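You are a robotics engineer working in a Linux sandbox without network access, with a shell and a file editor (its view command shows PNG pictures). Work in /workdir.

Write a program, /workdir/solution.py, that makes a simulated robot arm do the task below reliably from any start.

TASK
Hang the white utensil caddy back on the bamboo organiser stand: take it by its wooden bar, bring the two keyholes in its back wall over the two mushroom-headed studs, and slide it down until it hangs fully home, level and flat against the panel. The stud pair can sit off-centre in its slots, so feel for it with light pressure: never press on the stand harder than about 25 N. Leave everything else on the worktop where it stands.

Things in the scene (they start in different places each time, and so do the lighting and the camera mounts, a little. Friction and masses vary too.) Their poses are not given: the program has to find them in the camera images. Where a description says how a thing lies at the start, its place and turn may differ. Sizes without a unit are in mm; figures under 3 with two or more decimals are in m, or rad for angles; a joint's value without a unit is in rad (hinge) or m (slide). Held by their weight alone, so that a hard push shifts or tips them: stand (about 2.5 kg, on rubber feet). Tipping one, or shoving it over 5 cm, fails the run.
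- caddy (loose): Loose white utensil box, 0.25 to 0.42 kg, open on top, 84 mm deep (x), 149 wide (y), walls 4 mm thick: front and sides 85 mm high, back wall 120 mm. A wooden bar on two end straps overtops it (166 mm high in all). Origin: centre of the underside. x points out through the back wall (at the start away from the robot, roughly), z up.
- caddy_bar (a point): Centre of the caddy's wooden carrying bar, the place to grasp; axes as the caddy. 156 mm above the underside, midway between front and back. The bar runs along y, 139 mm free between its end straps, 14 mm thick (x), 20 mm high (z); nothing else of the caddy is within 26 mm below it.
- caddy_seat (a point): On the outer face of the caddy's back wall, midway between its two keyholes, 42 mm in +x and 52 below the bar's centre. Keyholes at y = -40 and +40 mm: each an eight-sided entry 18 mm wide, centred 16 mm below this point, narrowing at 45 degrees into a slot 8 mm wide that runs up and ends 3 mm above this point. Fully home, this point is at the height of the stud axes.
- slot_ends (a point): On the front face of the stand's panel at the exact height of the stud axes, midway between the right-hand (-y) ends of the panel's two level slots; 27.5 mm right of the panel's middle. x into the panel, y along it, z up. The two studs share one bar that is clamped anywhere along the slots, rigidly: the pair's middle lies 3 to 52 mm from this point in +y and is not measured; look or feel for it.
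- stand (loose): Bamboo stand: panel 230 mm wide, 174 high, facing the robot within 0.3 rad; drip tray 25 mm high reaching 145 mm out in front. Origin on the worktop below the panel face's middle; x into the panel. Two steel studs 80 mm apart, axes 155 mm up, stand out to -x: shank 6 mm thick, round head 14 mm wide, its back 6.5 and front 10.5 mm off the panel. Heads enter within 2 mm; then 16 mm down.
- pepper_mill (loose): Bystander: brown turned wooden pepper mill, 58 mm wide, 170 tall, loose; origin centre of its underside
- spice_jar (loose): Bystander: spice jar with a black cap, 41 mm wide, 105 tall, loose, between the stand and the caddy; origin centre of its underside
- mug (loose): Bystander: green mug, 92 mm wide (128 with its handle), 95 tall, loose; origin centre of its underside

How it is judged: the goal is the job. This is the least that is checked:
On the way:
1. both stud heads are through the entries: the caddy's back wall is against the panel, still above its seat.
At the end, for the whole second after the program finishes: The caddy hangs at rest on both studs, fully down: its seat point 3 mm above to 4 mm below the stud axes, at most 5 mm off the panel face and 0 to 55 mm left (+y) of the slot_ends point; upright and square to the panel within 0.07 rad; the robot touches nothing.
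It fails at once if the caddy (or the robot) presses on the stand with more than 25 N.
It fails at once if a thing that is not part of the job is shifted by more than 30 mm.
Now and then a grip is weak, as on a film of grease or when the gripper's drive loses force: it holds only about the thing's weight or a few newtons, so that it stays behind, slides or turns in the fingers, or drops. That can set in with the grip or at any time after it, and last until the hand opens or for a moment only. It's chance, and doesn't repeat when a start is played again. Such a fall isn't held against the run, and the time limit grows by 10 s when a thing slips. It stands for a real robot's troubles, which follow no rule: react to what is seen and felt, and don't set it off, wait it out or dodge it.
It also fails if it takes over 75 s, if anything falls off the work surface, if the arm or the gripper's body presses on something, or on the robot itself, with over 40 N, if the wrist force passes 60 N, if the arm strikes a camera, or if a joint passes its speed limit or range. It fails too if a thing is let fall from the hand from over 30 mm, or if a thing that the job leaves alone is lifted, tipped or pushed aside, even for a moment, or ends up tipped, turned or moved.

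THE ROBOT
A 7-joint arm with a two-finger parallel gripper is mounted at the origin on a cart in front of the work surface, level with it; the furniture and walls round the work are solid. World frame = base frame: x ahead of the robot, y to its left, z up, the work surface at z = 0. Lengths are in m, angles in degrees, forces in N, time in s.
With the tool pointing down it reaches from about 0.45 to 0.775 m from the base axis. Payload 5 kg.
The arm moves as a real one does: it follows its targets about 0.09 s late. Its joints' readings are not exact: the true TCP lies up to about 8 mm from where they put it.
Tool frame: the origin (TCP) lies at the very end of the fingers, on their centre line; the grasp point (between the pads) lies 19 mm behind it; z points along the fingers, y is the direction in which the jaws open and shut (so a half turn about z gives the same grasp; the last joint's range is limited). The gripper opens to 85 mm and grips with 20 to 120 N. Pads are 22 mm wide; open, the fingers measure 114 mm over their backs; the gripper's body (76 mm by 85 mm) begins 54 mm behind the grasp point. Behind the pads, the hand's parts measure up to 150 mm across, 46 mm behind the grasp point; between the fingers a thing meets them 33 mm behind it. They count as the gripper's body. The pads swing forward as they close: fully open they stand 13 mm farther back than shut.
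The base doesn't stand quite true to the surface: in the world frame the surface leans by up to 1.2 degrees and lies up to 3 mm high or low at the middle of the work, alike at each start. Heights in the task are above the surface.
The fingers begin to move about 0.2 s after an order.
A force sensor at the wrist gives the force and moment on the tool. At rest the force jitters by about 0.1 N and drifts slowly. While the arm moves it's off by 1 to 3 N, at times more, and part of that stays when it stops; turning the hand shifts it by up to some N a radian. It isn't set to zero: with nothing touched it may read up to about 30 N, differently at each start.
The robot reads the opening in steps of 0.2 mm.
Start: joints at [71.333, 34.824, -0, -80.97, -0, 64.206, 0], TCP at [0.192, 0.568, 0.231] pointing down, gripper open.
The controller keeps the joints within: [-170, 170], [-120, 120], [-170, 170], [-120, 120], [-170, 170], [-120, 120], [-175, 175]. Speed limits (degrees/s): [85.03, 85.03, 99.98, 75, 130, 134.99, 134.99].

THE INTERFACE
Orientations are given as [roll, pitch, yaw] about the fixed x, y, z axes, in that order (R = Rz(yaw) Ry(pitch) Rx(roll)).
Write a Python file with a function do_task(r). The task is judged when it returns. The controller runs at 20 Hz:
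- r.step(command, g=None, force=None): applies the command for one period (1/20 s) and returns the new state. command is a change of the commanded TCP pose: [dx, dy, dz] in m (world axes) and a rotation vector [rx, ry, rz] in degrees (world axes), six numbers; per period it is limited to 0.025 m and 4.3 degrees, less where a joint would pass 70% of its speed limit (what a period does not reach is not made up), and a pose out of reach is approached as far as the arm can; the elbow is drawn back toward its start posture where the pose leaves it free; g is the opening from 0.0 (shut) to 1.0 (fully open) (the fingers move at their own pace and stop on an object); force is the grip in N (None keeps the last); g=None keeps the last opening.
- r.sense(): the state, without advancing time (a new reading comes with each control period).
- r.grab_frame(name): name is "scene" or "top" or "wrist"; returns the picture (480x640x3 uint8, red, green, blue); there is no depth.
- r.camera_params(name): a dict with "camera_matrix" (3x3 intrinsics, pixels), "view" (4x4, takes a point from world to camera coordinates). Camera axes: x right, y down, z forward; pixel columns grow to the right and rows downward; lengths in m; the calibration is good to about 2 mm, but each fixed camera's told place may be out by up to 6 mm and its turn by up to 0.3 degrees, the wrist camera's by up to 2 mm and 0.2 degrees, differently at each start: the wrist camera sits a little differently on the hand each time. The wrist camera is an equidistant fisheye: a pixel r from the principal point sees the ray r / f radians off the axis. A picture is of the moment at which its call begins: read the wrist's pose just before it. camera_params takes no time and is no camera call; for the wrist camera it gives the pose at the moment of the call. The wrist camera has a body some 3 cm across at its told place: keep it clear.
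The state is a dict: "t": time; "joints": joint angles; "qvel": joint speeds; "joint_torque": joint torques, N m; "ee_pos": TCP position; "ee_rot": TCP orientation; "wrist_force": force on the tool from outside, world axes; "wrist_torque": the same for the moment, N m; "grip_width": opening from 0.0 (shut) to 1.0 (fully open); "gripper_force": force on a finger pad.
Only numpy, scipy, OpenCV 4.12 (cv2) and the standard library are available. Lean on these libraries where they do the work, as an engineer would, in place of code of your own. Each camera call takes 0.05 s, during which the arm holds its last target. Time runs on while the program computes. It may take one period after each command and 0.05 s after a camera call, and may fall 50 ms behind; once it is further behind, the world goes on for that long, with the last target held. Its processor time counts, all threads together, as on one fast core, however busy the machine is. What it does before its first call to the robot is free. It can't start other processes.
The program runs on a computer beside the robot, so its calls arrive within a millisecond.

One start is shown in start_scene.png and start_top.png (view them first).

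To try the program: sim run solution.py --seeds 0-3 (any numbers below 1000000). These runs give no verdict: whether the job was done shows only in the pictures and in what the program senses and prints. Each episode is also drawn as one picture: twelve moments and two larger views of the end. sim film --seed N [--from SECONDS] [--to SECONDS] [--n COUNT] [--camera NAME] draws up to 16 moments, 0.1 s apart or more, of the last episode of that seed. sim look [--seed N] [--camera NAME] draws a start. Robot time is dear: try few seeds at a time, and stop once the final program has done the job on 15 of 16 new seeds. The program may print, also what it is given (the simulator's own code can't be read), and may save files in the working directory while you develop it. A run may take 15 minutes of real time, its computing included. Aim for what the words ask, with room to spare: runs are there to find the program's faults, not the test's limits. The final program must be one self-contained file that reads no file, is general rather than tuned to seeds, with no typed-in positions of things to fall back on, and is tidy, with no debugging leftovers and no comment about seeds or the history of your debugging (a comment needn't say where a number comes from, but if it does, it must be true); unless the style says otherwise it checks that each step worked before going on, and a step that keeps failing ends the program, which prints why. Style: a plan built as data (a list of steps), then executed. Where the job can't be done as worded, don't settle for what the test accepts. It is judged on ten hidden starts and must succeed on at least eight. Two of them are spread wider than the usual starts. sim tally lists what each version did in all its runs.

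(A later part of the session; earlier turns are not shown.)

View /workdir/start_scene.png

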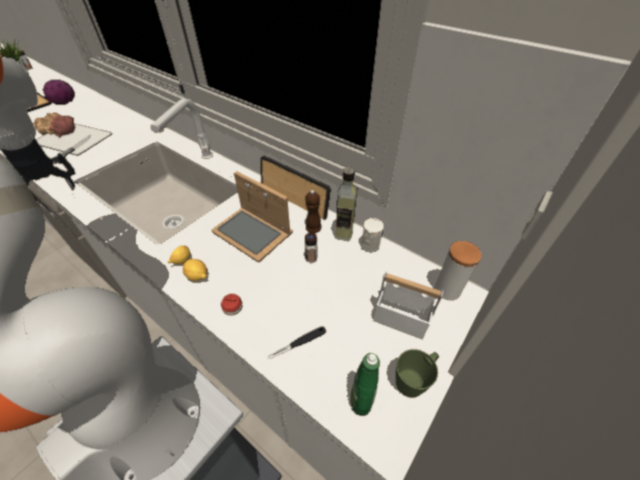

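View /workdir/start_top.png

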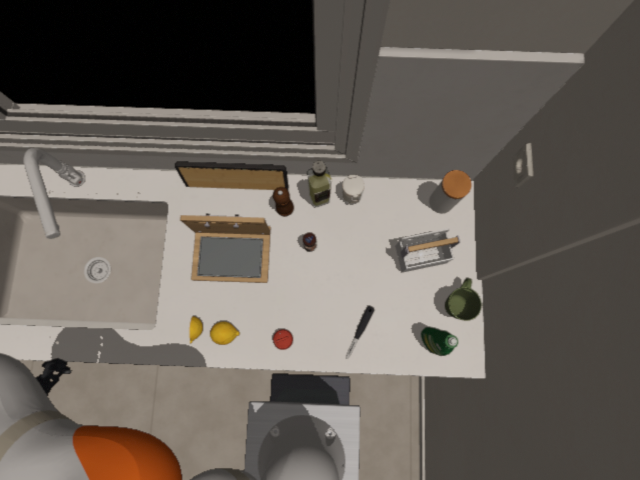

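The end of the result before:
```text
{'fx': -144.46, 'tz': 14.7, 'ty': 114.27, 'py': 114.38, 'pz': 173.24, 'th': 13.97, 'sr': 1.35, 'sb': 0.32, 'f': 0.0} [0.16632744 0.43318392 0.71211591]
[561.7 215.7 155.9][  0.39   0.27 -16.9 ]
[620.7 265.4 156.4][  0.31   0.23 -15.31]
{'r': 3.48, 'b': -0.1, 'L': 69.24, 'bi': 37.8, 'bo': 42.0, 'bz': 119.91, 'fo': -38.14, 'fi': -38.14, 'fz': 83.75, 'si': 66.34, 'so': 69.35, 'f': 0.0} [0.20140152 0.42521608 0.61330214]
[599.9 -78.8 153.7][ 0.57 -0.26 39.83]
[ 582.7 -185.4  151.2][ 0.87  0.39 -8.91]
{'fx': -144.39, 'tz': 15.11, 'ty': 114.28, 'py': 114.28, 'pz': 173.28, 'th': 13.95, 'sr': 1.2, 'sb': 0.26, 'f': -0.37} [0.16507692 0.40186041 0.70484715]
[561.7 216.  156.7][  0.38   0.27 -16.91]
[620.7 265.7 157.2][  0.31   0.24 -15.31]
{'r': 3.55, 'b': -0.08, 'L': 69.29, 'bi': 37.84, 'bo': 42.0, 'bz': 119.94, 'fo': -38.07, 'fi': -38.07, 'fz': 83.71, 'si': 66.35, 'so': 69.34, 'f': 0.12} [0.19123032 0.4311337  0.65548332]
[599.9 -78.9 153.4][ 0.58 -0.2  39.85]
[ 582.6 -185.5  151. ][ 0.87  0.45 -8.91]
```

```bash
cd /workdir; cat > solution.py <<'E'
"""Hang the utensil caddy on the two studs of the bamboo stand.

The fixed cameras give the rough layout. The wrist camera then measures stand and caddy
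from close by, with the hand turned the same way to both, so that the errors of arm and
camera mount largely cancel. The caddy is carried low, round what stands on the worktop,
and put on the studs under force control. PLAN, at the end, lists the steps.

Metres, radians, newtons and seconds, unless a comment says otherwise.
"""
from collections import Counter, namedtuple

import cv2
import numpy as np
from scipy.spatial.transform import Rotation

cv2.setNumThreads(1)

# The caddy, in its own frame.
BAR = np.array([0, 0, 0.156])
BAR_TOP = 0.166
SEAT = np.array([0.042, 0, 0.104])
KEYHOLES = np.array([[0.042, y, 0.088] for y in (-0.04, 0.04)])
CADDY_HALF = np.array([0.042, 0.077])
ENTRY_DROP = 0.016

# The stand, in its own frame.
STUD_Z = 0.155
HEAD_FRONT = 0.0105
PANEL_TOP = 0.174
TRAY_MIDDLE = -0.071
TRAY_FLOOR = 0.016

# The robot.
PERIOD = 0.05
GRASP_DEPTH = 0.017         # bar centre behind the fingertips
GRIP_FORCE = 80
HALF_OPEN = 0.55
MIN_RADIUS = 0.41
LOOK_Z = 0.215              # fingertip height for looking and for moving empty
BUMP_FORCE = 12

# Hanging.
HOVER_GAP = 0.022           # back wall to panel, before the approach
TOUCH_FORCE = 2.5
SEARCH = [(0.0, 0.0)] + [(radius * np.sin(a), radius * np.cos(a))
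                         for radius, count in ((0.0022, 6), (0.0042, 10))
                         for a in np.arange(count) * 2 * np.pi / count]


class StepFailed(Exception):
    """A step's check did not pass."""


class Slipped(StepFailed):
    """The grip is weak, or the caddy has moved in the fingers or left them."""


def require(condition, reason, kind=StepFailed):
    if not condition:
        raise kind(reason)


# ---------------------------------------------------------------- geometry

def turn(yaw):
    return Rotation.from_euler("z", yaw).as_matrix()


class Pose(namedtuple("Pose", "R p")):
    """A rigid transform; calling it maps points."""

    @staticmethod
    def flat(x, y, yaw, z=0.0):
        return Pose(turn(yaw), np.array([x, y, z]))

    def __call__(self, points):
        return np.asarray(points) @ self.R.T + self.p

    def __matmul__(self, other):
        return Pose(self.R @ other.R, self(other.p))

    def inv(self):
        return Pose(self.R.T, -self.R.T @ self.p)

    def shifted(self, x=0.0, y=0.0, z=0.0):
        """Moved along its own axes."""
        return Pose(self.R, self([x, y, z]))

    def raised(self, dz):
        return Pose(self.R, self.p + [0, 0, dz])

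    def nudged(self, d, about):
        """Moved by d[:3] and turned by the rotation vector d[3:6] about a point of its own."""
        R = Rotation.from_rotvec(d[3:6]).as_matrix()
        return self @ Pose(R, about + d[:3] - R @ about)

    @property
    def yaw(self):
        return np.arctan2(self.R[1, 0], self.R[0, 0])

    @property
    def angle(self):
        return Rotation.from_matrix(self.R).magnitude()


def box(xs, ys, zs):
    return np.array([[x, y, z] for x in xs for y in ys for z in zs], float)


STAND_HULL = np.vstack([box((-0.15, 0.02), (-0.12, 0.12), (0, 0.03)),
                        box((-0.012, 0.025), (-0.12, 0.12), (0, 0.18))])
CADDY_HULL = np.vstack([box((-0.046, 0.046), (-0.08, 0.08), (0, 0.12)),
                        box((-0.016, 0.016), (-0.08, 0.08), (0.17,))])
CADDY_BASE = box(*np.outer(CADDY_HALF, (-1, 1)), (0,))


# ---------------------------------------------------------------- pictures

class View:
    """One picture with its camera model and two layers: wood colour and log brightness."""

    def __init__(self, r, name):
        params = r.camera_params(name)
        picture = r.grab_frame(name).astype(np.float32)
        self.K, self.view = np.array(params["camera_matrix"]), np.array(params["view"])
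        self.fisheye = name == "wrist"
        self.eye = -self.view[:3, :3].T @ self.view[:3, 3]
        if self.fisheye:
            self.log = np.log(cv2.GaussianBlur(picture, (0, 0), 0.7) + 8)
            ground = self.log[:300:4, ::4].reshape(-1, 3)       # the rows above the fingers
        else:
            self.log = np.log(picture + 8)
            ground = self.sample(self.log, WORKTOP.points(0)[30:-50, 50:-60]).reshape(-1, 3)
        # The worktop is the white reference: bright, and less orange than the wood.
        self.level = np.median(ground[:, 1])
        bright = ground[ground[:, 1] >= self.level]
        warmth = bright[:, 0] - bright[:, 2]
        self.white = np.median(bright[warmth <= np.percentile(warmth, 60)], axis=0)
        self.wood = self.log[..., 0] - self.log[..., 2] - (self.white[0] - self.white[2])
        self.layers = np.dstack([np.clip(self.wood, 0, 0.6), self.log[..., 1]])

    def project(self, points):
        c = points @ self.view[:3, :3].T + self.view[:3, 3]
        if self.fisheye:
            off_axis = np.maximum(np.hypot(c[..., 0], c[..., 1]), 1e-9)
            scale = np.arctan2(off_axis, c[..., 2]) / off_axis
        else:
            scale = 1 / c[..., 2]
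        return c[..., :2] * scale[..., None] * self.K.diagonal()[:2] + self.K[:2, 2]

    def sample(self, layer, points):
        return lookup(layer, self.project(points))

    def paint(self, layer, points, value):
        """Fill the outline that the points have in this picture."""
        outline = cv2.convexHull(self.project(points).round().astype(np.int32))
        cv2.fillConvexPoly(layer, outline, value)


def lookup(layer, pixels):
    return cv2.remap(layer, pixels.astype(np.float32), None, cv2.INTER_LINEAR,
                     borderMode=cv2.BORDER_REPLICATE)


class Grid:
    """A level raster in the world: rows along x, columns along y."""

    def __init__(self, low, high, cell):
        self.low, self.cell = np.array(low), cell
        self.axes = [np.arange(a, b, cell) for a, b in zip(low, high)]

    def points(self, z):
        x, y = np.meshgrid(*self.axes, indexing="ij")
        return np.dstack([x, y, np.full_like(x, z)])

    def pixels(self, points):
        return ((points[..., :2] - self.low) / self.cell)[..., ::-1]

    def paint(self, layer, points, value):
        outline = cv2.convexHull(self.pixels(points).round().astype(np.int32))
        cv2.fillConvexPoly(layer, outline, value)


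WORKTOP = Grid((0.25, -0.55), (0.90, 0.55), 0.003)


# ---------------------------------------------------------------- rough search by wood colour

# Patches (x0, x1, y0, y1 in mm, weight) where there should be wood (+) or none (-).
TRAY_PATCHES = [(-145, -130, -115, 115, 0.3), (-130, -20, -115, -97, 0.2),
                (-130, -20, 97, 115, 0.2), (-120, -40, -85, 85, -0.4),
                (-160, -148, -115, 115, -0.2), (-145, -40, -130, -118, -0.1),
                (-145, -40, 118, 130, -0.1)]
PANEL_PATCHES = [(0, 14, -115, 115, 0.3), (18, 28, -115, 115, -0.2)]
BAR_PATCHES = [(-7, 7, -69, 69, 1.0), (-22, -11, -69, 69, -0.7), (11, 22, -69, 69, -0.7),
               (-7, 7, 72, 86, -0.3), (-7, 7, -86, -72, -0.3)]


def patch_kernel(patches, yaw, cell):
    size = int(max(np.hypot(np.abs(p[:2]).max(), np.abs(p[2:4]).max()) for p in patches)
               / 1000 / cell) + 1
    u, v = np.mgrid[-size:size + 1, -size:size + 1].astype(np.float32)
    x, y = np.cos(yaw) * u + np.sin(yaw) * v, np.cos(yaw) * v - np.sin(yaw) * u
    kernel = np.zeros_like(x)
    for patch in patches:
        x0, x1, y0, y1 = np.array(patch[:4]) / 1000 / cell
        inside = (np.clip(np.minimum(x - x0, x1 - x) + 0.5, 0, 1)
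                  * np.clip(np.minimum(y - y0, y1 - y) + 0.5, 0, 1))
        kernel += patch[4] * inside / inside.sum()
    return kernel


def best_match(grid, parts, yaws):
    """Score, x, y and yaw of the best fit; parts pairs a wood map with its patches."""
    best = (-np.inf,)
    for yaw in yaws:
        score = sum(cv2.filter2D(wood, -1, patch_kernel(patches, yaw, grid.cell),
                                 borderType=cv2.BORDER_CONSTANT) for wood, patches in parts)
        i, j = np.unravel_index(score.argmax(), score.shape)
        best = max(best, (score[i, j], grid.axes[0][i], grid.axes[1][j], yaw))
    return best


def wood_mask(view, bamboo):
    """0 to 1, where bamboo is the wood layer's value on the stand."""
    return np.clip((view.wood / bamboo - 0.3) / 0.5, 0, 1).astype(np.float32)


def spot_stand(top):
    """Rough pose of the stand, and the strength of its wood colour."""
    wood = wood_mask(top, 0.4)
    parts = [(top.sample(wood, WORKTOP.points(z)), patches)
             for z, patches in ((TRAY_FLOOR, TRAY_PATCHES), (PANEL_TOP, PANEL_PATCHES))]
    score, *place = best_match(WORKTOP, parts, np.arange(-0.6, 0.61, 0.04))
    require(score > 0.5, "the stand is not in the top picture")
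    stand = Pose.flat(*place)
    rim = stand(box((-0.137,), np.linspace(-0.1, 0.1, 30), (TRAY_FLOOR,)))
    return stand, np.median(top.sample(top.wood, rim[None]))


def spot_caddy(top, stand, bamboo):
    wood = wood_mask(top, bamboo)
    top.paint(wood, stand(STAND_HULL), 0)
    parts = [(top.sample(wood, WORKTOP.points(BAR_TOP)), BAR_PATCHES)]
    score, *place = best_match(WORKTOP, parts, np.arange(-1.55, 1.56, 0.05))
    require(score > 0.4, "the caddy's bar is not in the top picture")
    return Pose.flat(*place)


def spot_bar(views, guess, bamboo, heights, swing):
    """Rough pose of the caddy from wrist pictures, its underside at one of the heights."""
    centre = guess(BAR)[:2]
    grid = Grid(centre - 0.14, centre + 0.14, 0.0025)
    woods = [wood_mask(view, bamboo) for view in views]
    found = []
    for z in heights:
        wood = np.mean([view.sample(w, grid.points(z + BAR_TOP - 0.004))
                        for view, w in zip(views, woods)], axis=0)
        found.append(best_match(grid, [(wood, BAR_PATCHES)],
                                guess.yaw + np.arange(-swing, swing + 0.01, 0.05)) + (z,))
    score, *place = max(found)
    require(score > 0.4, "the caddy's bar is not under the hand")
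    return Pose.flat(*place)


# ---------------------------------------------------------------- exact poses from edges

WOOD_INSIDE, WOOD_OUTSIDE, SHADE = range(3)
EDGE = np.dtype([("point", float, 3), ("along", float, 3), ("out", float, 3), ("cue", int),
                 ("radius", float), ("stud", bool)])


def edge(start, end, out, cue, count, radius=0.0):
    """Samples of a straight edge, in mm. A rounded edge is given by its axis and radius."""
    samples = np.zeros(count, EDGE)
    samples["point"] = np.linspace(start, end, count) / 1000
    samples["along"] = np.subtract(end, start) / np.linalg.norm(np.subtract(end, start))
    samples["out"], samples["cue"], samples["radius"] = out, cue, radius / 1000
    return samples


# The edges lie where the wrist camera sees them; these sizes were measured in its pictures.
def stand_edges(eye, offset=None):
    """The stand's outline from the point eye, with the stud heads if their offset is given."""
    edges = [edge((-144.5, -100, 15), (-144.5, 100, 15), (-1, 0, 0), WOOD_INSIDE, 20),
             edge((0, -90, 173.3), (0, 90, 173.3), (-1, 0, 0), SHADE, 24),
             edge((14, -90, 173.3), (14, 90, 173.3), (1, 0, 0), WOOD_INSIDE, 16)]
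    for s in (-1, 1):
        y = 114.3 * s
        edges += [edge((-135, y, 15), (-10, y, 15), (0, s, 0), WOOD_INSIDE, 12),
                  edge((0, y, 35), (0, y, 155), (0, s, 0), WOOD_INSIDE, 12)]
        if offset is not None:
            a = np.arange(32) * np.pi / 16
            head = np.zeros(32, EDGE)
            head["out"] = np.c_[0 * a, np.cos(a), np.sin(a)]
            head["along"] = np.c_[0 * a, -np.sin(a), np.cos(a)]
            centre = np.array([-0.0085, offset + 0.04 * s, STUD_Z])
            sight = (eye - centre) * (0, 1, 1)
            facing = head["out"] @ sight / np.linalg.norm(sight)
            head["point"] = centre + 0.0057 * head["out"] + np.outer(np.sign(facing), (7e-4, 0, 0))
            head["cue"], head["radius"], head["stud"] = WOOD_OUTSIDE, 0.0016, True
            edges.append(head[facing < 0.6])        # the rest lies against the shank
    return np.concatenate(edges)


def bar_edges(eye, _offset=None):
    edges = []
    for s in (-1, 1):
        z = 162.5 if s * eye[0] < 0.0035 else 149.5
        edges += [edge((3.5 * s, -60, z), (3.5 * s, 60, z), (s, 0, 0), WOOD_INSIDE, 24, 3.4),
                  edge((-2, 65.8 * s, 162.5), (2, 65.8 * s, 162.5), (0, s, 0), WOOD_INSIDE, 8, 3.5)]
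    return np.concatenate(edges)


def caddy_edges(eye, _offset=None):
    """The bar, and the rims of the four walls."""
    edges = [bar_edges(eye)]
    edges += [edge((x, -60, z), (x, 60, z), (1, 0, 0), SHADE, 16)
              for x, z in ((37.8, 120), (42, 120), (-38.1, 83.7))]
    edges += [edge((x0, y, 83.7), (x1, y, 83.7), (0, 1, 0), SHADE, 4)
              for x0, x1 in ((-36, -20), (20, 32)) for y in (-69.3, -66.3, 66.3, 69.3)]
    return np.concatenate(edges)


def seek_edges(view, pose, edges, reach):
    """Look across each edge sample, reach pixels each way: samples found, normals, places."""
    points = pose(edges["point"])
    pixels = view.project(points)
    along, out = (view.project(points + 1e-4 * edges[key] @ pose.R.T) - pixels
                  for key in ("along", "out"))
    normals = along[:, ::-1] * (-1, 1) / np.linalg.norm(along, axis=1)[:, None]
    normals *= np.where((normals * out).sum(1) < 0, -1, 1)[:, None]
    bulge = edges["radius"] * view.K[0, 0] / np.linalg.norm(points - view.eye, axis=1)
    steps = np.arange(-reach - 1.5, reach + 1.6, 0.5)
    profile = lookup(view.layers,
                     pixels[:, None] + (bulge[:, None] + steps)[..., None] * normals[:, None])
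    change, cue = profile[:, 4:] - profile[:, :-4], edges["cue"][:, None]
    strength = np.select([cue == SHADE, cue == WOOD_INSIDE],
                         [np.abs(change[..., 1]), -change[..., 0]], change[..., 0])
    before, middle, after = strength[:, :-2], strength[:, 1:-1], strength[:, 2:]
    steps = steps[3:-3]
    peaks = np.where((middle >= before) & (middle > after), np.minimum(middle, 0.25), 0)
    at = np.arange(len(edges)), (peaks * np.exp(-0.7 * (steps / reach) ** 2)).argmax(1)
    shift = steps[at[1]] + 0.25 * (before - after)[at] / np.minimum(
        (before - 2 * middle + after)[at], -1e-6)
    on_gripper = cv2.erode(profile[..., 1], np.ones((1, 9)))[:, 3:-3][at] < view.level - 1.3
    found = ((pixels > 3).all(1) & (pixels < (636, 400)).all(1) & ~on_gripper
             & (peaks[at] > np.where(edges["cue"] == SHADE, 0.04, 0.08)))
    return edges[found], normals[found], (pixels + normals * shift[:, None])[found]


Fit = namedtuple("Fit", "pose offset support")


def fit_edges(views, model, guess, leeway, reaches, offset=None):
    """Robust fit of a pose (and the studs' offset) to the edges in wrist pictures.

    leeway: how far the guess may be out in x, y, z, roll, pitch and yaw.
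    The result's support counts the edge samples that agree with it.
    """
    prior = np.r_[leeway, 0.01] ** -2
    d = np.zeros(7)
    for reach in reaches:
        pose, slid = guess.nudged(d, BAR), d[6]
        studs = None if offset is None else offset + slid
        matches = [seek_edges(view, pose, model(pose.inv()(view.eye), studs), reach)
                   for view in views]

        def misfit(x):
            moved, slide = guess.nudged(x, BAR), (0, x[6] - slid, 0)
            return np.concatenate([
                ((view.project(moved(e["point"] + np.outer(e["stud"], slide))) - at) * n).sum(1)
                for view, (e, n, at) in zip(views, matches)])

        for softness in (3, 1, 1, 1):
            error = misfit(d)
            J = np.column_stack([(misfit(d + h) - error) / 1e-6 for h in 1e-6 * np.eye(7)])
            weighted = J.T / (1 + (error / (softness * max(0.35, reach / 8))) ** 2)
            d = d - np.linalg.solve(weighted @ J + np.diag(prior), weighted @ error + prior * d)
    return Fit(guess.nudged(d, BAR), None if offset is None else offset + d[6],
               int((np.abs(misfit(d)) < 0.7).sum()))


def stud_offset(views, stand):
    """Where along the slots two grey heads hide the wood, and how clearly (0 to 1)."""
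    offsets = np.arange(-0.034, 0.0341, 0.001)
    a = np.arange(16) * np.pi / 8
    ring = 0.0045 * np.c_[0 * a, np.cos(a), np.sin(a)] + (-0.0085, 0, STUD_Z)
    pair = np.vstack([ring + (0, y, 0) for y in (-0.04, 0.04)])
    points = stand(pair + np.outer(offsets, (0, 1, 0))[:, None])
    wood = cv2.blur(sum(view.sample(view.layers, points)[..., 0].mean(1) for view in views), (1, 5))
    return offsets[wood.argmin()], 1 - wood.min() / wood.max()


# ---------------------------------------------------------------- the route across the worktop

Waypoint = namedtuple("Waypoint", "pose clear")     # clear: the caddy may be put down here
CARRY_HEIGHTS = (0.055, 0.14, 0.21, 0.30)
FOOTPRINT = box(np.linspace(-1, 1, 5) * CADDY_HALF[0], np.linspace(-1, 1, 7) * CADDY_HALF[1], (0,))


class Clutter:
    """What else stands on the worktop, carved from the two fixed cameras' silhouettes."""

    def __init__(self, top, scene, stand, caddy):
        masks = []
        for view in (top, scene):
            tone = view.log - view.white
            masks.append(((np.ptp(tone, axis=2) > 0.3) | (tone[..., 1] < -0.95)).astype(np.uint8))
        shaded = (np.abs(top.log[..., 1] - top.white[1]) > 0.15).astype(np.uint8)
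        for hull in (stand(STAND_HULL), caddy(CADDY_HULL)):
            top.paint(masks[0], hull, 0)
            top.paint(shaded, hull, 0)
            scene.paint(masks[1], hull, 1)
        masks[0] = cv2.morphologyEx(masks[0], cv2.MORPH_OPEN, np.ones((3, 3)))
        masks = [cv2.dilate(mask, np.ones((size, size))) for mask, size in zip(masks, (3, 5))]
        layer = 0.015
        self.height = np.zeros(WORKTOP.points(0).shape[:2], np.float32)
        for z in np.arange(layer / 2, 0.27, layer):
            points = WORKTOP.points(z)
            self.height += layer * (top.sample(masks[0], points) & scene.sample(masks[1], points))
        self.ground = top.sample(masks[0], WORKTOP.points(0))
        # Shade may be a shadow or a white thing: routes keep off it where they can.
        self.doubtful = top.sample(shaded, WORKTOP.points(0.03)).astype(np.float32)

    @staticmethod
    def clearance(blocked, pixels):
        distance = cv2.distanceTransform(1 - blocked, cv2.DIST_L2, 5) * WORKTOP.cell
        return Clutter.under(distance, pixels).min(-1)

    @staticmethod
    def under(layer, pixels):
        return lookup(layer, pixels.reshape(len(pixels), -1, 2)).reshape(pixels.shape[:-1])

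    def route(self, start, goal, stand):
        """Waypoints for the caddy: the lowest free route, bent round one via point."""
        first, last = (np.r_[pose.p[:2], pose.yaw] for pose in (start, goal))
        low, high = np.minimum(first, last), np.maximum(first, last)
        vias = box(np.arange(high[0], low[0] - 0.15, -0.025), np.linspace(low[1], high[1], 11),
                   np.linspace(low[2], high[2], 3))
        vias = np.vstack([(first + last) / 2, vias])
        # Quadratic curves from start to goal that pass through each via point.
        u = np.linspace(0, 1, 41)[:, None]
        control = (2 * vias - (first + last) / 2)[:, None]
        control[..., 2] = vias[:, None, 2]
        control[..., 1] = vias[:, None, 1]
        paths = (1 - u) ** 2 * first + 2 * u * (1 - u) * control + u ** 2 * last
        spots = ((paths[..., 0] + 1j * paths[..., 1])[..., None]
                 + np.exp(1j * paths[..., 2:]) * (FOOTPRINT[:, 0] + 1j * FOOTPRINT[:, 1]))
        pixels = WORKTOP.pixels(np.stack([spots.real, spots.imag], -1))
        travel = np.abs(np.diff(spots, axis=1, prepend=spots[:, :1])).max(-1).cumsum(1)
        radius = np.hypot(paths[..., 0], paths[..., 1])
        in_reach = radius.min(1) >= min(MIN_RADIUS, *radius[0, [0, -1]]) - 1e-6
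        margin = np.minimum(0.025, 0.002 + 0.3 * np.minimum(travel, travel[:, -1:] - travel))
        exposure = (self.under(self.ground, pixels).max(-1)
                    + self.under(self.doubtful, pixels).mean(-1)).mean(1)
        for height in CARRY_HEIGHTS:
            blocked = (self.height > height - 0.02).astype(np.uint8)
            if height < PANEL_TOP + 0.02:
                WORKTOP.paint(blocked, stand(STAND_HULL[8:]), 1)
            for pose in (start, goal):
                WORKTOP.paint(blocked, pose(CADDY_BASE * 1.15), 0)
            clearance = self.clearance(blocked, pixels)
            free = in_reach & (clearance >= margin).all(1)
            if free.any():
                break
        require(free.any(), "there is no free route to the stand")
        cost = travel[:, -1] * (1 + 2 * exposure) + 10 * np.maximum(0.05 - clearance, 0).mean(1)
        best = np.where(free, cost, np.inf).argmin()
        occupied = self.ground.copy()
        WORKTOP.paint(occupied, stand(STAND_HULL), 1)
        clear = self.clearance(occupied, pixels[best]) > 0.02
        clear[[0, -1]] = True
        ground = np.linspace(0, stand.p[2], len(u))
        return [Waypoint(Pose.flat(*place, z=z + height), ok)
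                for place, z, ok in zip(paths[best], ground, clear)]


# ---------------------------------------------------------------- the arm

class Arm:
    """Smooth moves of the tool, with the wrist force relative to its last rest."""

    def __init__(self, r):
        self.r = r
        self.state = r.sense()
        self.target = self.pose
        self.zero = np.array(self.state["wrist_force"])

    @property
    def pose(self):
        R = Rotation.from_euler("xyz", self.state["ee_rot"], degrees=True).as_matrix()
        return Pose(R, np.array(self.state["ee_pos"]))

    @property
    def force(self):
        return self.state["wrist_force"] - self.zero

    def step(self, target, opening=None):
        spin = Rotation.from_matrix(target.R @ self.target.R.T).as_rotvec(degrees=True)
        self.state = self.r.step(np.r_[target.p - self.target.p, spin], opening, GRIP_FORCE)
        self.target = target

    def wait(self, seconds, opening=None):
        for _ in range(round(seconds / PERIOD)):
            self.step(self.target, opening)

    def tare(self):
        readings = []
        for _ in range(4):
            self.step(self.target)
            readings.append(self.state["wrist_force"])
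        self.zero = np.mean(readings, axis=0)

    def follow(self, poses, speed, watch=None):
        """Pass through the poses, easing in and out; stop on a bump or if watch() is true."""
        poses = [self.target] + list(poses)
        changes = [(b.p - a.p, Rotation.from_matrix(b.R @ a.R.T).as_rotvec())
                   for a, b in zip(poses, poses[1:])]
        times = np.cumsum([0] + [max(np.linalg.norm(shift) / speed, np.linalg.norm(spin), 1e-6)
                                 for shift, spin in changes])
        count = int(max(1.4 * times[-1] + 0.15, 0.3) / PERIOD)
        rate = np.sin(np.linspace(0, np.pi, count + 2)[1:-1]) ** 0.7
        start_force = self.force
        for index in np.interp(rate.cumsum() / rate.sum() * times[-1], times, range(len(poses))):
            i = min(int(index), len(changes) - 1)
            shift, spin = (index - i) * np.array(changes[i])
            self.step(Pose(Rotation.from_rotvec(spin).as_matrix() @ poses[i].R, poses[i].p + shift))
            if np.linalg.norm(self.force - start_force) > BUMP_FORCE:
                self.step(Pose(self.target.R, self.pose.p))
                raise StepFailed("the hand bumped into something")
            if watch and watch():
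                return False
        return True

    def move(self, pose, speed=0.15, watch=None):
        return self.follow([pose], speed, watch)

    def settle(self):
        """Come to rest in free air, and make up what the controller has cut off a move."""
        goal = self.target
        for _ in range(3):
            self.wait(0.25)
            error = goal.inv() @ self.pose
            if np.linalg.norm(error.p) < 0.001 and error.angle < 0.005:
                return
            self.wait(0.2)
            self.target = self.pose
            self.move(goal)
        raise StepFailed("the arm cannot reach its target")

    def swing(self, goal):
        """Move on an arc round the base, which keeps the hand within reach, and settle."""
        ends = []
        for pose in (self.target, goal):
            bearing = np.arctan2(pose.p[1], pose.p[0])
            ends.append((bearing, Pose.flat(0, 0, -bearing) @ pose))
        (b0, start), (b1, end) = ends
        spin = Rotation.from_matrix(end.R @ start.R.T).as_rotvec()
        self.follow([Pose.flat(0, 0, b0 + u * (b1 - b0))
                     @ Pose(Rotation.from_rotvec(u * spin).as_matrix() @ start.R,
                            start.p + u * (end.p - start.p))
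                     for u in np.linspace(0, 1, 21)[1:]], 0.3)
        self.settle()


# ---------------------------------------------------------------- the job

class Job:
    """What is known of the scene, and the steps. A step may return the step to go on with."""

    def __init__(self, r):
        self.r, self.arm = r, Arm(r)
        self.home = self.arm.target
        self.disturbed = False      # the caddy has been let go, and may be anywhere near the hand
        self.engaged = False        # the stud heads are through the keyholes

    # ---- helpers

    def hand_at(self, frame, x, y, z):
        """Tool pose in a thing's frame: pointing down, jaws along x, camera toward side * y."""
        R = np.array([[0, self.side, 0], [self.side, 0, 0], [0, 0, -1.0]])
        return frame @ Pose(R, np.array([x, y, z]))

    def look_from(self, poses):
        views = []
        for pose in poses:
            scale = max(1, MIN_RADIUS / np.linalg.norm(pose.p[:2]))
            self.arm.swing(Pose(pose.R, pose.p * (scale, scale, 1)))
            views.append(View(self.r, "wrist"))
        return views

    def rise(self, z):
        self.arm.move(self.arm.target.raised(max(0, z - self.arm.target.p[2])))

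    def hand_for(self, caddy):
        return caddy @ self.in_hand.inv()

    def held_caddy(self):
        return self.arm.pose @ self.in_hand

    def on_stand(self, gap, y=0.0, z=0.0):
        """Caddy pose square to the panel, gap off it, y and z away from hanging fully home."""
        return self.stand.shifted(*(np.array([-gap, self.offset + y, STUD_Z + z]) - SEAT))

    def seat_error(self, caddy):
        """The inverse of on_stand: gap, y and z of a caddy pose."""
        return (self.stand.inv()(caddy(SEAT)) - (0, self.offset, STUD_Z)) * (-1, 1, 1)

    def on_studs(self, caddy):
        gap, y, z = self.seat_error(caddy)
        return abs(gap) < 0.005 and abs(y) < 0.007 and -0.006 < z < ENTRY_DROP + 0.004

    def over_tray(self, caddy):
        x, y, _ = self.stand.inv()(caddy.p)
        return -0.145 < x < 0 and abs(y) < 0.115

    def hand_empty(self):
        return self.arm.state["grip_width"] < 0.08

    def grip_weak(self):
        return self.hand_empty() or self.arm.state["gripper_force"] < 0.6 * GRIP_FORCE

    def see_in_hand(self):
        """Where the wrist camera sees the held caddy now."""
        views = [View(self.r, "wrist")]
        rough = fit_edges(views, bar_edges, self.held_caddy(),
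                          (0.003, 0.01, 0.01, 0.05, 0.01, 0.02), (10, 5))
        return fit_edges(views, caddy_edges, rough.pose,
                         (0.003, 0.005, 0.005, 0.05, 0.02, 0.02), (5, 3, 2))

    def check_grip(self):
        require(not self.hand_empty(), "the caddy has left the fingers", Slipped)
        require(not self.grip_weak(), "the grip has lost its force", Slipped)
        seen = self.see_in_hand()
        moved = np.abs(seen.pose(KEYHOLES) - self.held_caddy()(KEYHOLES)).max()
        require(seen.support > 25 and moved < 0.003,
                f"the caddy has moved {1000 * moved:.0f} mm in the fingers", Slipped)

    def creep(self, direction, distance, speed, force):
        """Move slowly along a direction until something pushes back; true if it does."""
        start = self.arm.target
        for travel in np.arange(0, distance, speed * PERIOD) + speed * PERIOD:
            self.arm.step(Pose(start.R, start.p + travel * direction))
            if -self.arm.force @ direction > force:
                self.arm.step(Pose(start.R, self.arm.pose.p))
                return True
            if self.hand_empty():
                break
        return False

    # ---- steps

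    def survey(self):
        """Find stand, caddy and clutter with the fixed cameras, the arm out of their way."""
        if np.linalg.norm(self.arm.target.p - self.home.p) > 0.01:
            self.rise(0.27)
            self.arm.swing(self.home.raised(0.04))
        top, scene = View(self.r, "top"), View(self.r, "scene")
        self.stand, self.bamboo = spot_stand(top)
        self.caddy = spot_caddy(top, self.stand, self.bamboo)
        self.clutter = Clutter(top, scene, self.stand, self.caddy)
        # Of the two ways to turn the hand, take the nearer unless the last joint runs out.
        twist = max(pose.yaw - np.arctan2(pose.p[1], pose.p[0]) for pose in (self.stand, self.caddy))
        self.side = 1 if twist < np.radians(60) else -1

    def measure_stand(self):
        self.rise(LOOK_Z)
        views = self.look_from(self.hand_at(self.stand, x, -0.05 * self.side, LOOK_Z)
                               for x in (-0.125, -0.055))
        leeway = (0.02, 0.02, 0.01, 0.03, 0.03, 0.1)
        rough = fit_edges(views, stand_edges, self.stand, leeway, (24, 12, 6, 3)).pose
        offset, contrast = stud_offset(views, rough)
        require(contrast > 0.4, "the studs cannot be made out")
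        fit = fit_edges(views, stand_edges, rough, leeway, (5, 3, 2), offset)
        require(fit.support > 120, "the stand's edges do not fit the wrist pictures")
        self.stand, self.offset = fit.pose, fit.offset

    def locate_caddy(self):
        """Measure the free caddy from above."""
        level = Pose.flat(*self.caddy(BAR)[:2], self.caddy.yaw, max(self.caddy.p[2], 0))
        self.arm.step(self.arm.target, 1.0)
        views = self.look_from(self.hand_at(level, x, -0.025 * self.side, LOOK_Z)
                               for x in (-0.05, 0))
        heights, swing = ((0, 0.018, 0.036, 0.054), 0.5) if self.disturbed else ((0,), 0.15)
        rough = spot_bar(views, level, self.bamboo, heights, swing)
        tilt = 0.15 if self.disturbed else 0.03
        rough = fit_edges(views, bar_edges, rough, (0.01, 0.01, 0.01, tilt, 0.01, 0.1), (14, 7, 3))
        pitches = np.arange(-0.2, 0.21, 0.05) if self.disturbed else (0,)
        fit = max((fit_edges(views, caddy_edges, rough.pose.nudged(np.eye(6)[4] * pitch, BAR),
                             (0.005, 0.005, 0.005, tilt, 0.03, 0.05), (4, 2)) for pitch in pitches),
                  key=lambda fit: fit.support)
        self.caddy = fit.pose
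        require(fit.support > 90, "the caddy's edges do not fit the wrist pictures")

    def measure_caddy(self):
        self.locate_caddy()
        self.engaged = self.on_studs(self.caddy)
        if self.engaged and self.hangs_home():
            return END

    def grasp(self):
        grasp = self.hand_at(self.caddy, 0, 0, BAR[2] - GRASP_DEPTH)
        self.arm.step(self.arm.target, HALF_OPEN)
        self.arm.move(grasp.shifted(z=-0.04))
        self.arm.move(grasp, 0.08)
        self.arm.wait(0.1)
        self.in_hand = self.arm.target.inv() @ self.caddy
        self.route = []
        self.arm.wait(0.8, 0.0)
        require(0.1 < self.arm.state["grip_width"] < 0.22, "the fingers did not close on the bar",
                Slipped)
        # The pads centre and square the bar, but leave y, z and roll as they were measured.
        fit = fit_edges([View(self.r, "wrist")], caddy_edges, self.held_caddy(),
                        (0.003, 1e-4, 1e-4, 0.002, 0.02, 0.02), (6, 3, 2))
        self.in_hand = self.arm.pose.inv() @ fit.pose
        self.check_grip()
        if self.engaged:
            return "slide down"

    def lift(self):
        caddy = self.held_caddy()
        gap = self.seat_error(caddy)[0]
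        if self.over_tray(caddy) and gap < HOVER_GAP:       # first out from under the studs
            away = self.stand.R @ (gap - HOVER_GAP, 0, 0.002)
            self.arm.move(Pose(self.arm.target.R, self.arm.target.p + away), 0.02)
            caddy = self.arm.target @ self.in_hand
        start = Pose.flat(*caddy(BAR)[:2], caddy.yaw)
        self.route = self.clutter.route(start, self.on_stand(0.036), self.stand)
        self.arm.move(self.hand_for(self.route[0].pose), 0.08, self.grip_weak)
        self.arm.wait(0.15)
        self.check_grip()

    def carry(self):
        self.arm.follow([self.hand_for(point.pose) for point in self.route], 0.16, self.grip_weak)
        require(not self.grip_weak(), "the grip gave way while carrying", Slipped)

    def line_up(self):
        """Hold the entries before the studs, and look at both once more."""
        if self.seat_error(self.held_caddy())[2] > 2 * ENTRY_DROP:
            self.arm.move(self.hand_for(self.on_stand(0.036, z=ENTRY_DROP)), 0.12, self.grip_weak)
        self.arm.move(self.hand_for(self.on_stand(HOVER_GAP, z=ENTRY_DROP)), 0.06, self.grip_weak)
        self.arm.settle()
        self.check_grip()
        fit = fit_edges([View(self.r, "wrist")], stand_edges, self.stand,
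                        (0.005, 0.005, 0.001, 0.003, 0.003, 0.02), (8, 4, 2), self.offset)
        studs = fit.pose((0, fit.offset, STUD_Z))
        moved = np.linalg.norm(studs - self.stand((0, self.offset, STUD_Z)))
        if fit.support > 50 and moved > 0.0015:
            self.stand, self.offset = fit.pose, fit.offset

    def enter(self):
        """Press lightly toward the panel; if the heads meet the wall, feel round for the entries."""
        inward = self.stand.R[:, 0]
        for y, z in SEARCH:
            self.arm.move(self.hand_for(self.on_stand(HEAD_FRONT + 0.003, y, ENTRY_DROP + z)), 0.03)
            self.arm.wait(0.1)
            self.check_grip()
            self.arm.tare()
            touched = self.creep(inward, HEAD_FRONT + 0.007, 0.007, TOUCH_FORCE)
            require(not self.hand_empty(), "the caddy fell at the studs", Slipped)
            gap = self.seat_error(self.held_caddy())[0]
            if touched and gap < 0.003:
                self.engaged = True
                return
            self.arm.move(self.hand_for(self.on_stand(HEAD_FRONT + 0.003, y, ENTRY_DROP + z)), 0.03)
            require(touched, "the caddy did not meet the panel")
        self.arm.move(self.hand_for(self.on_stand(HOVER_GAP, z=ENTRY_DROP)), 0.03)
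        raise StepFailed("the stud heads do not find the entries")

    def slide_down(self):
        """Lower the caddy, giving way sideways and to the panel, until the studs carry it."""
        axes = self.stand.R
        self.arm.move(Pose(self.arm.target.R, self.arm.target.p - 0.001 * axes[:, 0]), 0.02)
        self.arm.tare()
        for _ in range(round(6 / PERIOD)):
            force = self.arm.force @ axes
            height = self.seat_error(self.held_caddy())[2]
            if force[2] > (3.5 if height < 0.003 else 8) or height < -0.004 or self.hand_empty():
                break
            give = np.clip(1e-4 * (force - np.clip(force, -0.8, 0.8)), -3e-4, 3e-4)
            give[2] = -PERIOD * (0.010 if height > 0.005 and force[2] < 1.5 else 0.004)
            self.arm.step(Pose(self.arm.target.R, self.arm.target.p + axes @ give))
        self.arm.step(Pose(self.arm.target.R, self.arm.pose.p))
        self.caddy = self.held_caddy() if self.hand_empty() else self.see_in_hand().pose
        if not self.on_studs(self.caddy):
            self.engaged = False
            raise Slipped("the caddy is not on the studs")

    def release(self):
        self.arm.wait(0.6, HALF_OPEN)
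        require(self.arm.state["grip_width"] > 0.3, "the fingers did not open")
        self.disturbed = True
        self.arm.move(self.arm.target.shifted(z=-0.05), 0.1)
        self.rise(LOOK_Z + max(self.caddy.p[2], 0))

    def hangs_home(self):
        gap, _, z = self.seat_error(self.caddy)
        return (self.on_studs(self.caddy) and gap < 0.005 and z < 0.0025
                and (self.stand.inv() @ self.caddy).angle < 0.06)

    def inspect(self):
        self.locate_caddy()
        require(self.hangs_home(), "the caddy does not hang fully home")
        return END

    def put_down(self):
        """After a slip or a knock: set the caddy down on free ground, let go and start afresh."""
        self.arm.wait(0.15)
        self.caddy = self.held_caddy()
        if not self.hand_empty() and self.route and not self.engaged:
            self.lower_to_ground()
        if self.over_tray(self.caddy) and not self.engaged:
            self.caddy = self.caddy.raised(TRAY_FLOOR - self.caddy.p[2])
        elif not self.engaged:
            self.caddy = self.caddy.raised(-self.caddy.p[2])
        self.release()
        return "measure stand" if self.over_tray(self.caddy) else "measure caddy"

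    def lower_to_ground(self):
        caddy = self.held_caddy()
        distances = [np.linalg.norm((point.pose.p - caddy.p)[:2]) for point in self.route]
        here = int(np.argmin(distances))
        there = min((i for i, point in enumerate(self.route) if point.clear),
                    key=lambda i: abs(i - here))
        if self.over_tray(self.route[there].pose):
            there = len(self.route) - 1
        way = np.linspace(here, there, abs(there - here) + 1).round().astype(int)[1:]
        poses = [self.route[i].pose for i in way]
        floor = self.route[there].pose.p[2] - self.route[0].pose.p[2]
        if there == len(self.route) - 1:
            z = (poses[-1] if poses else caddy).p[2] - self.stand.p[2]
            poses.append(self.stand.shifted(TRAY_MIDDLE, 0.5 * self.offset, z))
            floor = self.stand.p[2] + TRAY_FLOOR
        if poses:
            self.arm.follow(map(self.hand_for, poses), 0.12, self.hand_empty)
            self.arm.wait(0.15)
        if not self.hand_empty():
            spare = self.see_in_hand().pose(CADDY_BASE)[:, 2].min() - floor
            self.arm.move(self.arm.target.raised(-max(0, spare - 0.012)), 0.08, self.hand_empty)
            self.arm.wait(0.1)
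            self.arm.tare()
            self.creep(np.array([0, 0, -1.0]), min(spare, 0.012) + 0.005, 0.012, 2.0)
        self.caddy = self.held_caddy()


Step = namedtuple("Step", "name action after_failure")
END = "end"
TRIES = 4
PLAN = [
    Step("survey", Job.survey, "survey"),
    Step("measure stand", Job.measure_stand, "measure stand"),
    Step("measure caddy", Job.measure_caddy, "measure caddy"),
    Step("grasp", Job.grasp, "put down"),
    Step("lift", Job.lift, "put down"),
    Step("carry", Job.carry, "put down"),
    Step("line up", Job.line_up, "put down"),
    Step("enter", Job.enter, "put down"),
    Step("slide down", Job.slide_down, "put down"),
    Step("release", Job.release, "release"),
    Step("inspect", Job.inspect, "measure stand"),
    Step("put down", Job.put_down, "put down"),     # reached only after a failure
]


def do_task(r):
    job, failures = Job(r), Counter()
    order = {step.name: i for i, step in enumerate(PLAN)}
    name = PLAN[0].name
    while name != END:
        step = PLAN[order[name]]
        try:
            name = step.action(job) or PLAN[order[name] + 1].name
        except StepFailed as reason:
            failures[step.name] += 1
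            print(f"{r.sense()['t']:.1f} s, {step.name}: {reason}")
            if failures[step.name] >= TRIES:
                print(f"Giving up: the step '{step.name}' has failed {TRIES} times.")
                return
            name = step.after_failure
    gap, y, z = 1000 * job.seat_error(job.caddy)
    print(f"The caddy hangs: its seat is {gap:.1f} mm off the panel, {z:+.1f} mm from the stud axes.")
E
cat > dev/harness.py <<'E'

# ======== dev harness
import pickle as _pk, traceback as _tb
_do=do_task; _LOG=[]; _PICS=[]; _EV=[]; _cur=['']
class _R:
    def __init__(s,r): s.r=r
    def sense(s): return s.r.sense()
    def step(s,c,g=None,force=None):
        if 'INJECT' in globals(): c,g,force=INJECT(s.r,_cur[0],c,g,force)
        st=s.r.step(c,g,force); _LOG.append((_cur[0],st,np.array(c))); return st
    def camera_params(s,n): s.p=s.r.camera_params(n); return s.p
    def grab_frame(s,n):
        st=s.r.sense(); im=s.r.grab_frame(n); _PICS.append((_cur[0],n,im,s.p,st)); return im
def _wrap(st):
    def f(job):
        _cur[0]=st.name; t=job.r.sense()['t']; job._x=''
        try: return st.action(job)
        finally:
            x=''
            if st.name=='survey': x='stand %s caddy %s side %d'%(np.round(np.r_[job.stand.p[:2],job.stand.yaw],2),np.round(np.r_[job.caddy.p[:2],job.caddy.yaw],2),job.side) if hasattr(job,'side') else ''
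            if st.name=='lift' and job.route: x='h=%.3f'%job.route[0].pose.p[2]
            if st.name in('enter','slide down'): x='seat %s F %s'%(np.round(1e3*job.seat_error(job.held_caddy()),1),np.round(job.arm.force@job.stand.R,1))
            if st.name in('inspect',): x='seat %s ang %.3f'%(np.round(1e3*job.seat_error(job.caddy),1),(job.stand.inv()@job.caddy).angle)
            if st.name=='measure stand' and hasattr(job,'offset'): x='off %.1f rpy %s'%(job.offset*1e3,np.round(Rotation.from_matrix(job.stand.R).as_euler('xyz',degrees=True),2))
            if st.name=='measure caddy': x='z %.1f rpy %s'%(job.caddy.p[2]*1e3,np.round(Rotation.from_matrix(job.caddy.R).as_euler('xyz',degrees=True),2))
            if x or _sup: print('  %.1f %s %s %s'%(t,st.name,x,' '.join(_sup)))
            _sup.clear()
            _EV.append((st.name,t,{k:(tuple(v) if isinstance(v,Pose) else v) for k,v in job.__dict__.items() if k in('stand','caddy','offset','in_hand','side','bamboo')},[(tuple(w.pose),w.clear) for w in getattr(job,'route',[])]))
    return Step(st.name,f,st.after_failure)
_sup=[]; _fe=fit_edges
def fit_edges(views,model,guess,leeway,reaches,offset=None):
    f=_fe(views,model,guess,leeway,reaches,offset)
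    if reaches[-1]==2 and len(_sup)<6:
        _sup.append('n%d'%f.support)
        if _cur[0]=='line up' and model is stand_edges: _sup.append('ds%s'%np.round(1e3*(guess.inv()(f.pose((0,f.offset,STUD_Z)))-(0,offset,STUD_Z)),1))
    return f
_si=Job.see_in_hand
def _see(job):
    f=_si(job); h=job.held_caddy(); d=(h.inv()(f.pose(KEYHOLES))-KEYHOLES)*1e3
    _sup.append('dk(%.1f %.1f %.1f %.1f)'%(d[:,0].mean(),d[:,1].mean(),d[0,2],d[1,2])); return f
Job.see_in_hand=_see
PLAN=[_wrap(s) for s in PLAN]
def do_task(r):
    try: _do(_R(r))
    except Exception: print(_tb.format_exc())
    key=int(abs(_PICS[0][3]['view'][0][3])*1e6); print('  key',key)
    _pk.dump((_LOG,_PICS,_EV),open('/workdir/dev/logs/%d.pkl'%key,'wb'))
E
mkdir -p dev/logs; cat > dev/go.sh <<'E'
#!/bin/bash
cd /workdir; cat solution.py dev/harness.py $2 > dev/logged.py; sim run dev/logged.py --seeds $1
E
chmod +x dev/go.sh
cat > dev/t2.py <<'E'
import sys,pickle,time,glob; sys.path.insert(0,'/workdir')
from solution import *
class F:
    def __init__(s,d): s.d=d
    def camera_params(s,n): return s.d[n][1]
    def grab_frame(s,n): return s.d[n][0]
D=[pickle.load(open(f,'rb')) for f in sorted(glob.glob('dev/start_*.pkl'))]
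for f in sorted(glob.glob('dev/logs/*.pkl')):
    P=pickle.load(open(f,'rb'))[1]; D.append({p[1]:(p[2],p[3]) for p in P[:2]})
D=list({int(abs(d['top'][1]['view'][0][3])*1e6):d for d in D}.items())
if len(sys.argv)>1: D=D[int(sys.argv[1]):int(sys.argv[2])]
out=[]
for k,d in D:
    r=F(d); t=time.process_time(); top,sc=View(r,'top'),View(r,'scene'); S,b=spot_stand(top); C=spot_caddy(top,S,b); cl=Clutter(top,sc,S,C); t1=time.process_time()
    W=cl.route(C,S.shifted(-.078,0,0),S); print(k,round(b,2),W[0].pose.p[2],round(t1-t,2),round(time.process_time()-t1,2))
    im=top.sample(d['top'][0],WORKTOP.points(0))[...,::-1].copy(); h=cl.height
    im[h>.035]=(0,200,255); im[h>.12]=(0,0,255); im[h>.19]=(255,0,255)
    for w in W[::4]: cv2.polylines(im,[cv2.convexHull(WORKTOP.pixels(w.pose(CADDY_BASE)).round().astype(np.int32))],True,(0,160,0) if w.clear else (255,0,0))
    im=np.ascontiguousarray(im[::-1,::-1]); cv2.putText(im,'%d %.3f'%(k,W[0].pose.p[2]),(3,12),0,.45,(255,255,255)); out.append(cv2.resize(im,None,fx=1.3,fy=1.3))
while len(out)%4: out.append(out[0]*0)
cv2.imwrite('dev/m.png',np.vstack([np.hstack(out[i:i+4]) for i in range(0,len(out),4)]))
E
OMP_NUM_THREADS=1 python3 dev/t2.py && dev/go.sh 0-1
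```

View /workdir/dev/m.png

```text
23452 0.44 0.21 0.63 0.06
27982 0.47 0.14 0.61 0.02
seed 0: ran (29.54 s, 0.74 s of it while the program computed)
  peaks (forces smoothed over 0.04 s; joint_speed as a share of its limit): {'wrist_N': 4.69, 'joint_speed': 0.53}
  printed:
      0.0 survey stand [ 0.57  0.2  -0.28] caddy [ 0.61 -0.08  0.7 ] side 1 
      0.7 measure stand off 21.0 rpy [  0.54   0.32 -16.86] n269
      4.3 measure caddy z -2.3 rpy [ 0.57 -0.22 39.82] n232
      6.9 grasp  n76 n76 dk(0.0 -0.1 0.1 0.3)
      9.3 lift h=0.210 n82 dk(-0.1 -0.1 0.0 0.3)
      16.6 line up  n77 dk(-0.1 -0.1 0.1 0.4) n112 ds[0.1 0.1 0.1]
      19.2 enter seat [-0.2 -0.1 15.8] F [-4.4  0.2  1. ] n78 dk(-0.1 -0.1 -0.0 0.3)
      22.2 slide down seat [ 1.  -0.1  0.3] F [-1.1 -0.1  5.3] n77 dk(0.0 -0.2 0.3 0.3)
      26.7 inspect seat [ 2.9 -0.6  0.1] ang 0.020 n123 n94 n155 n250 n264 n174
    The caddy hangs: its seat is 2.9 mm off the panel, +0.1 mm from the stud axes.
      key 23452
seed 1: ran (29.45 s, 0.75 s of it while the program computed)
  peaks (forces smoothed over 0.04 s; joint_speed as a share of its limit): {'wrist_N': 5.1, 'joint_speed': 0.48}
  printed:
      0.0 survey stand [ 0.62  0.27 -0.28] caddy [ 0.58 -0.18 -0.15] side 1 
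      0.7 measure stand off 9.2 rpy [  0.49   0.26 -15.26] n272
      4.2 measure caddy z -4.3 rpy [ 1.    0.37 -8.89] n241
      7.4 grasp  n80 n79 dk(-0.0 -0.1 0.3 0.1)
      9.8 lift h=0.140 n80 dk(-0.0 -0.1 0.3 0.1)
      17.2 line up  n75 dk(0.1 0.5 0.2 0.5) n116 ds[0.  0.3 0. ]
      19.0 enter seat [-0.1 -0.  15.7] F [-5.4  0.3  1.4] n76 dk(0.1 0.3 0.3 0.4)
      21.9 slide down seat [ 1. -0. -0.] F [-1.2 -0.3  6.6] n75 dk(0.2 0.5 0.1 0.4)
      26.6 inspect seat [ 2.8 -0.5  0.4] ang 0.021 n117 n97 n149 n260 n261 n188
    The caddy hangs: its seat is 2.8 mm off the panel, +0.4 mm from the stud axes.
      key 27982
seed 0 drawn, picture: /workdir/pics/film_6_0.png
seed 1 drawn, picture: /workdir/pics/film_6_1.png
2 run
```

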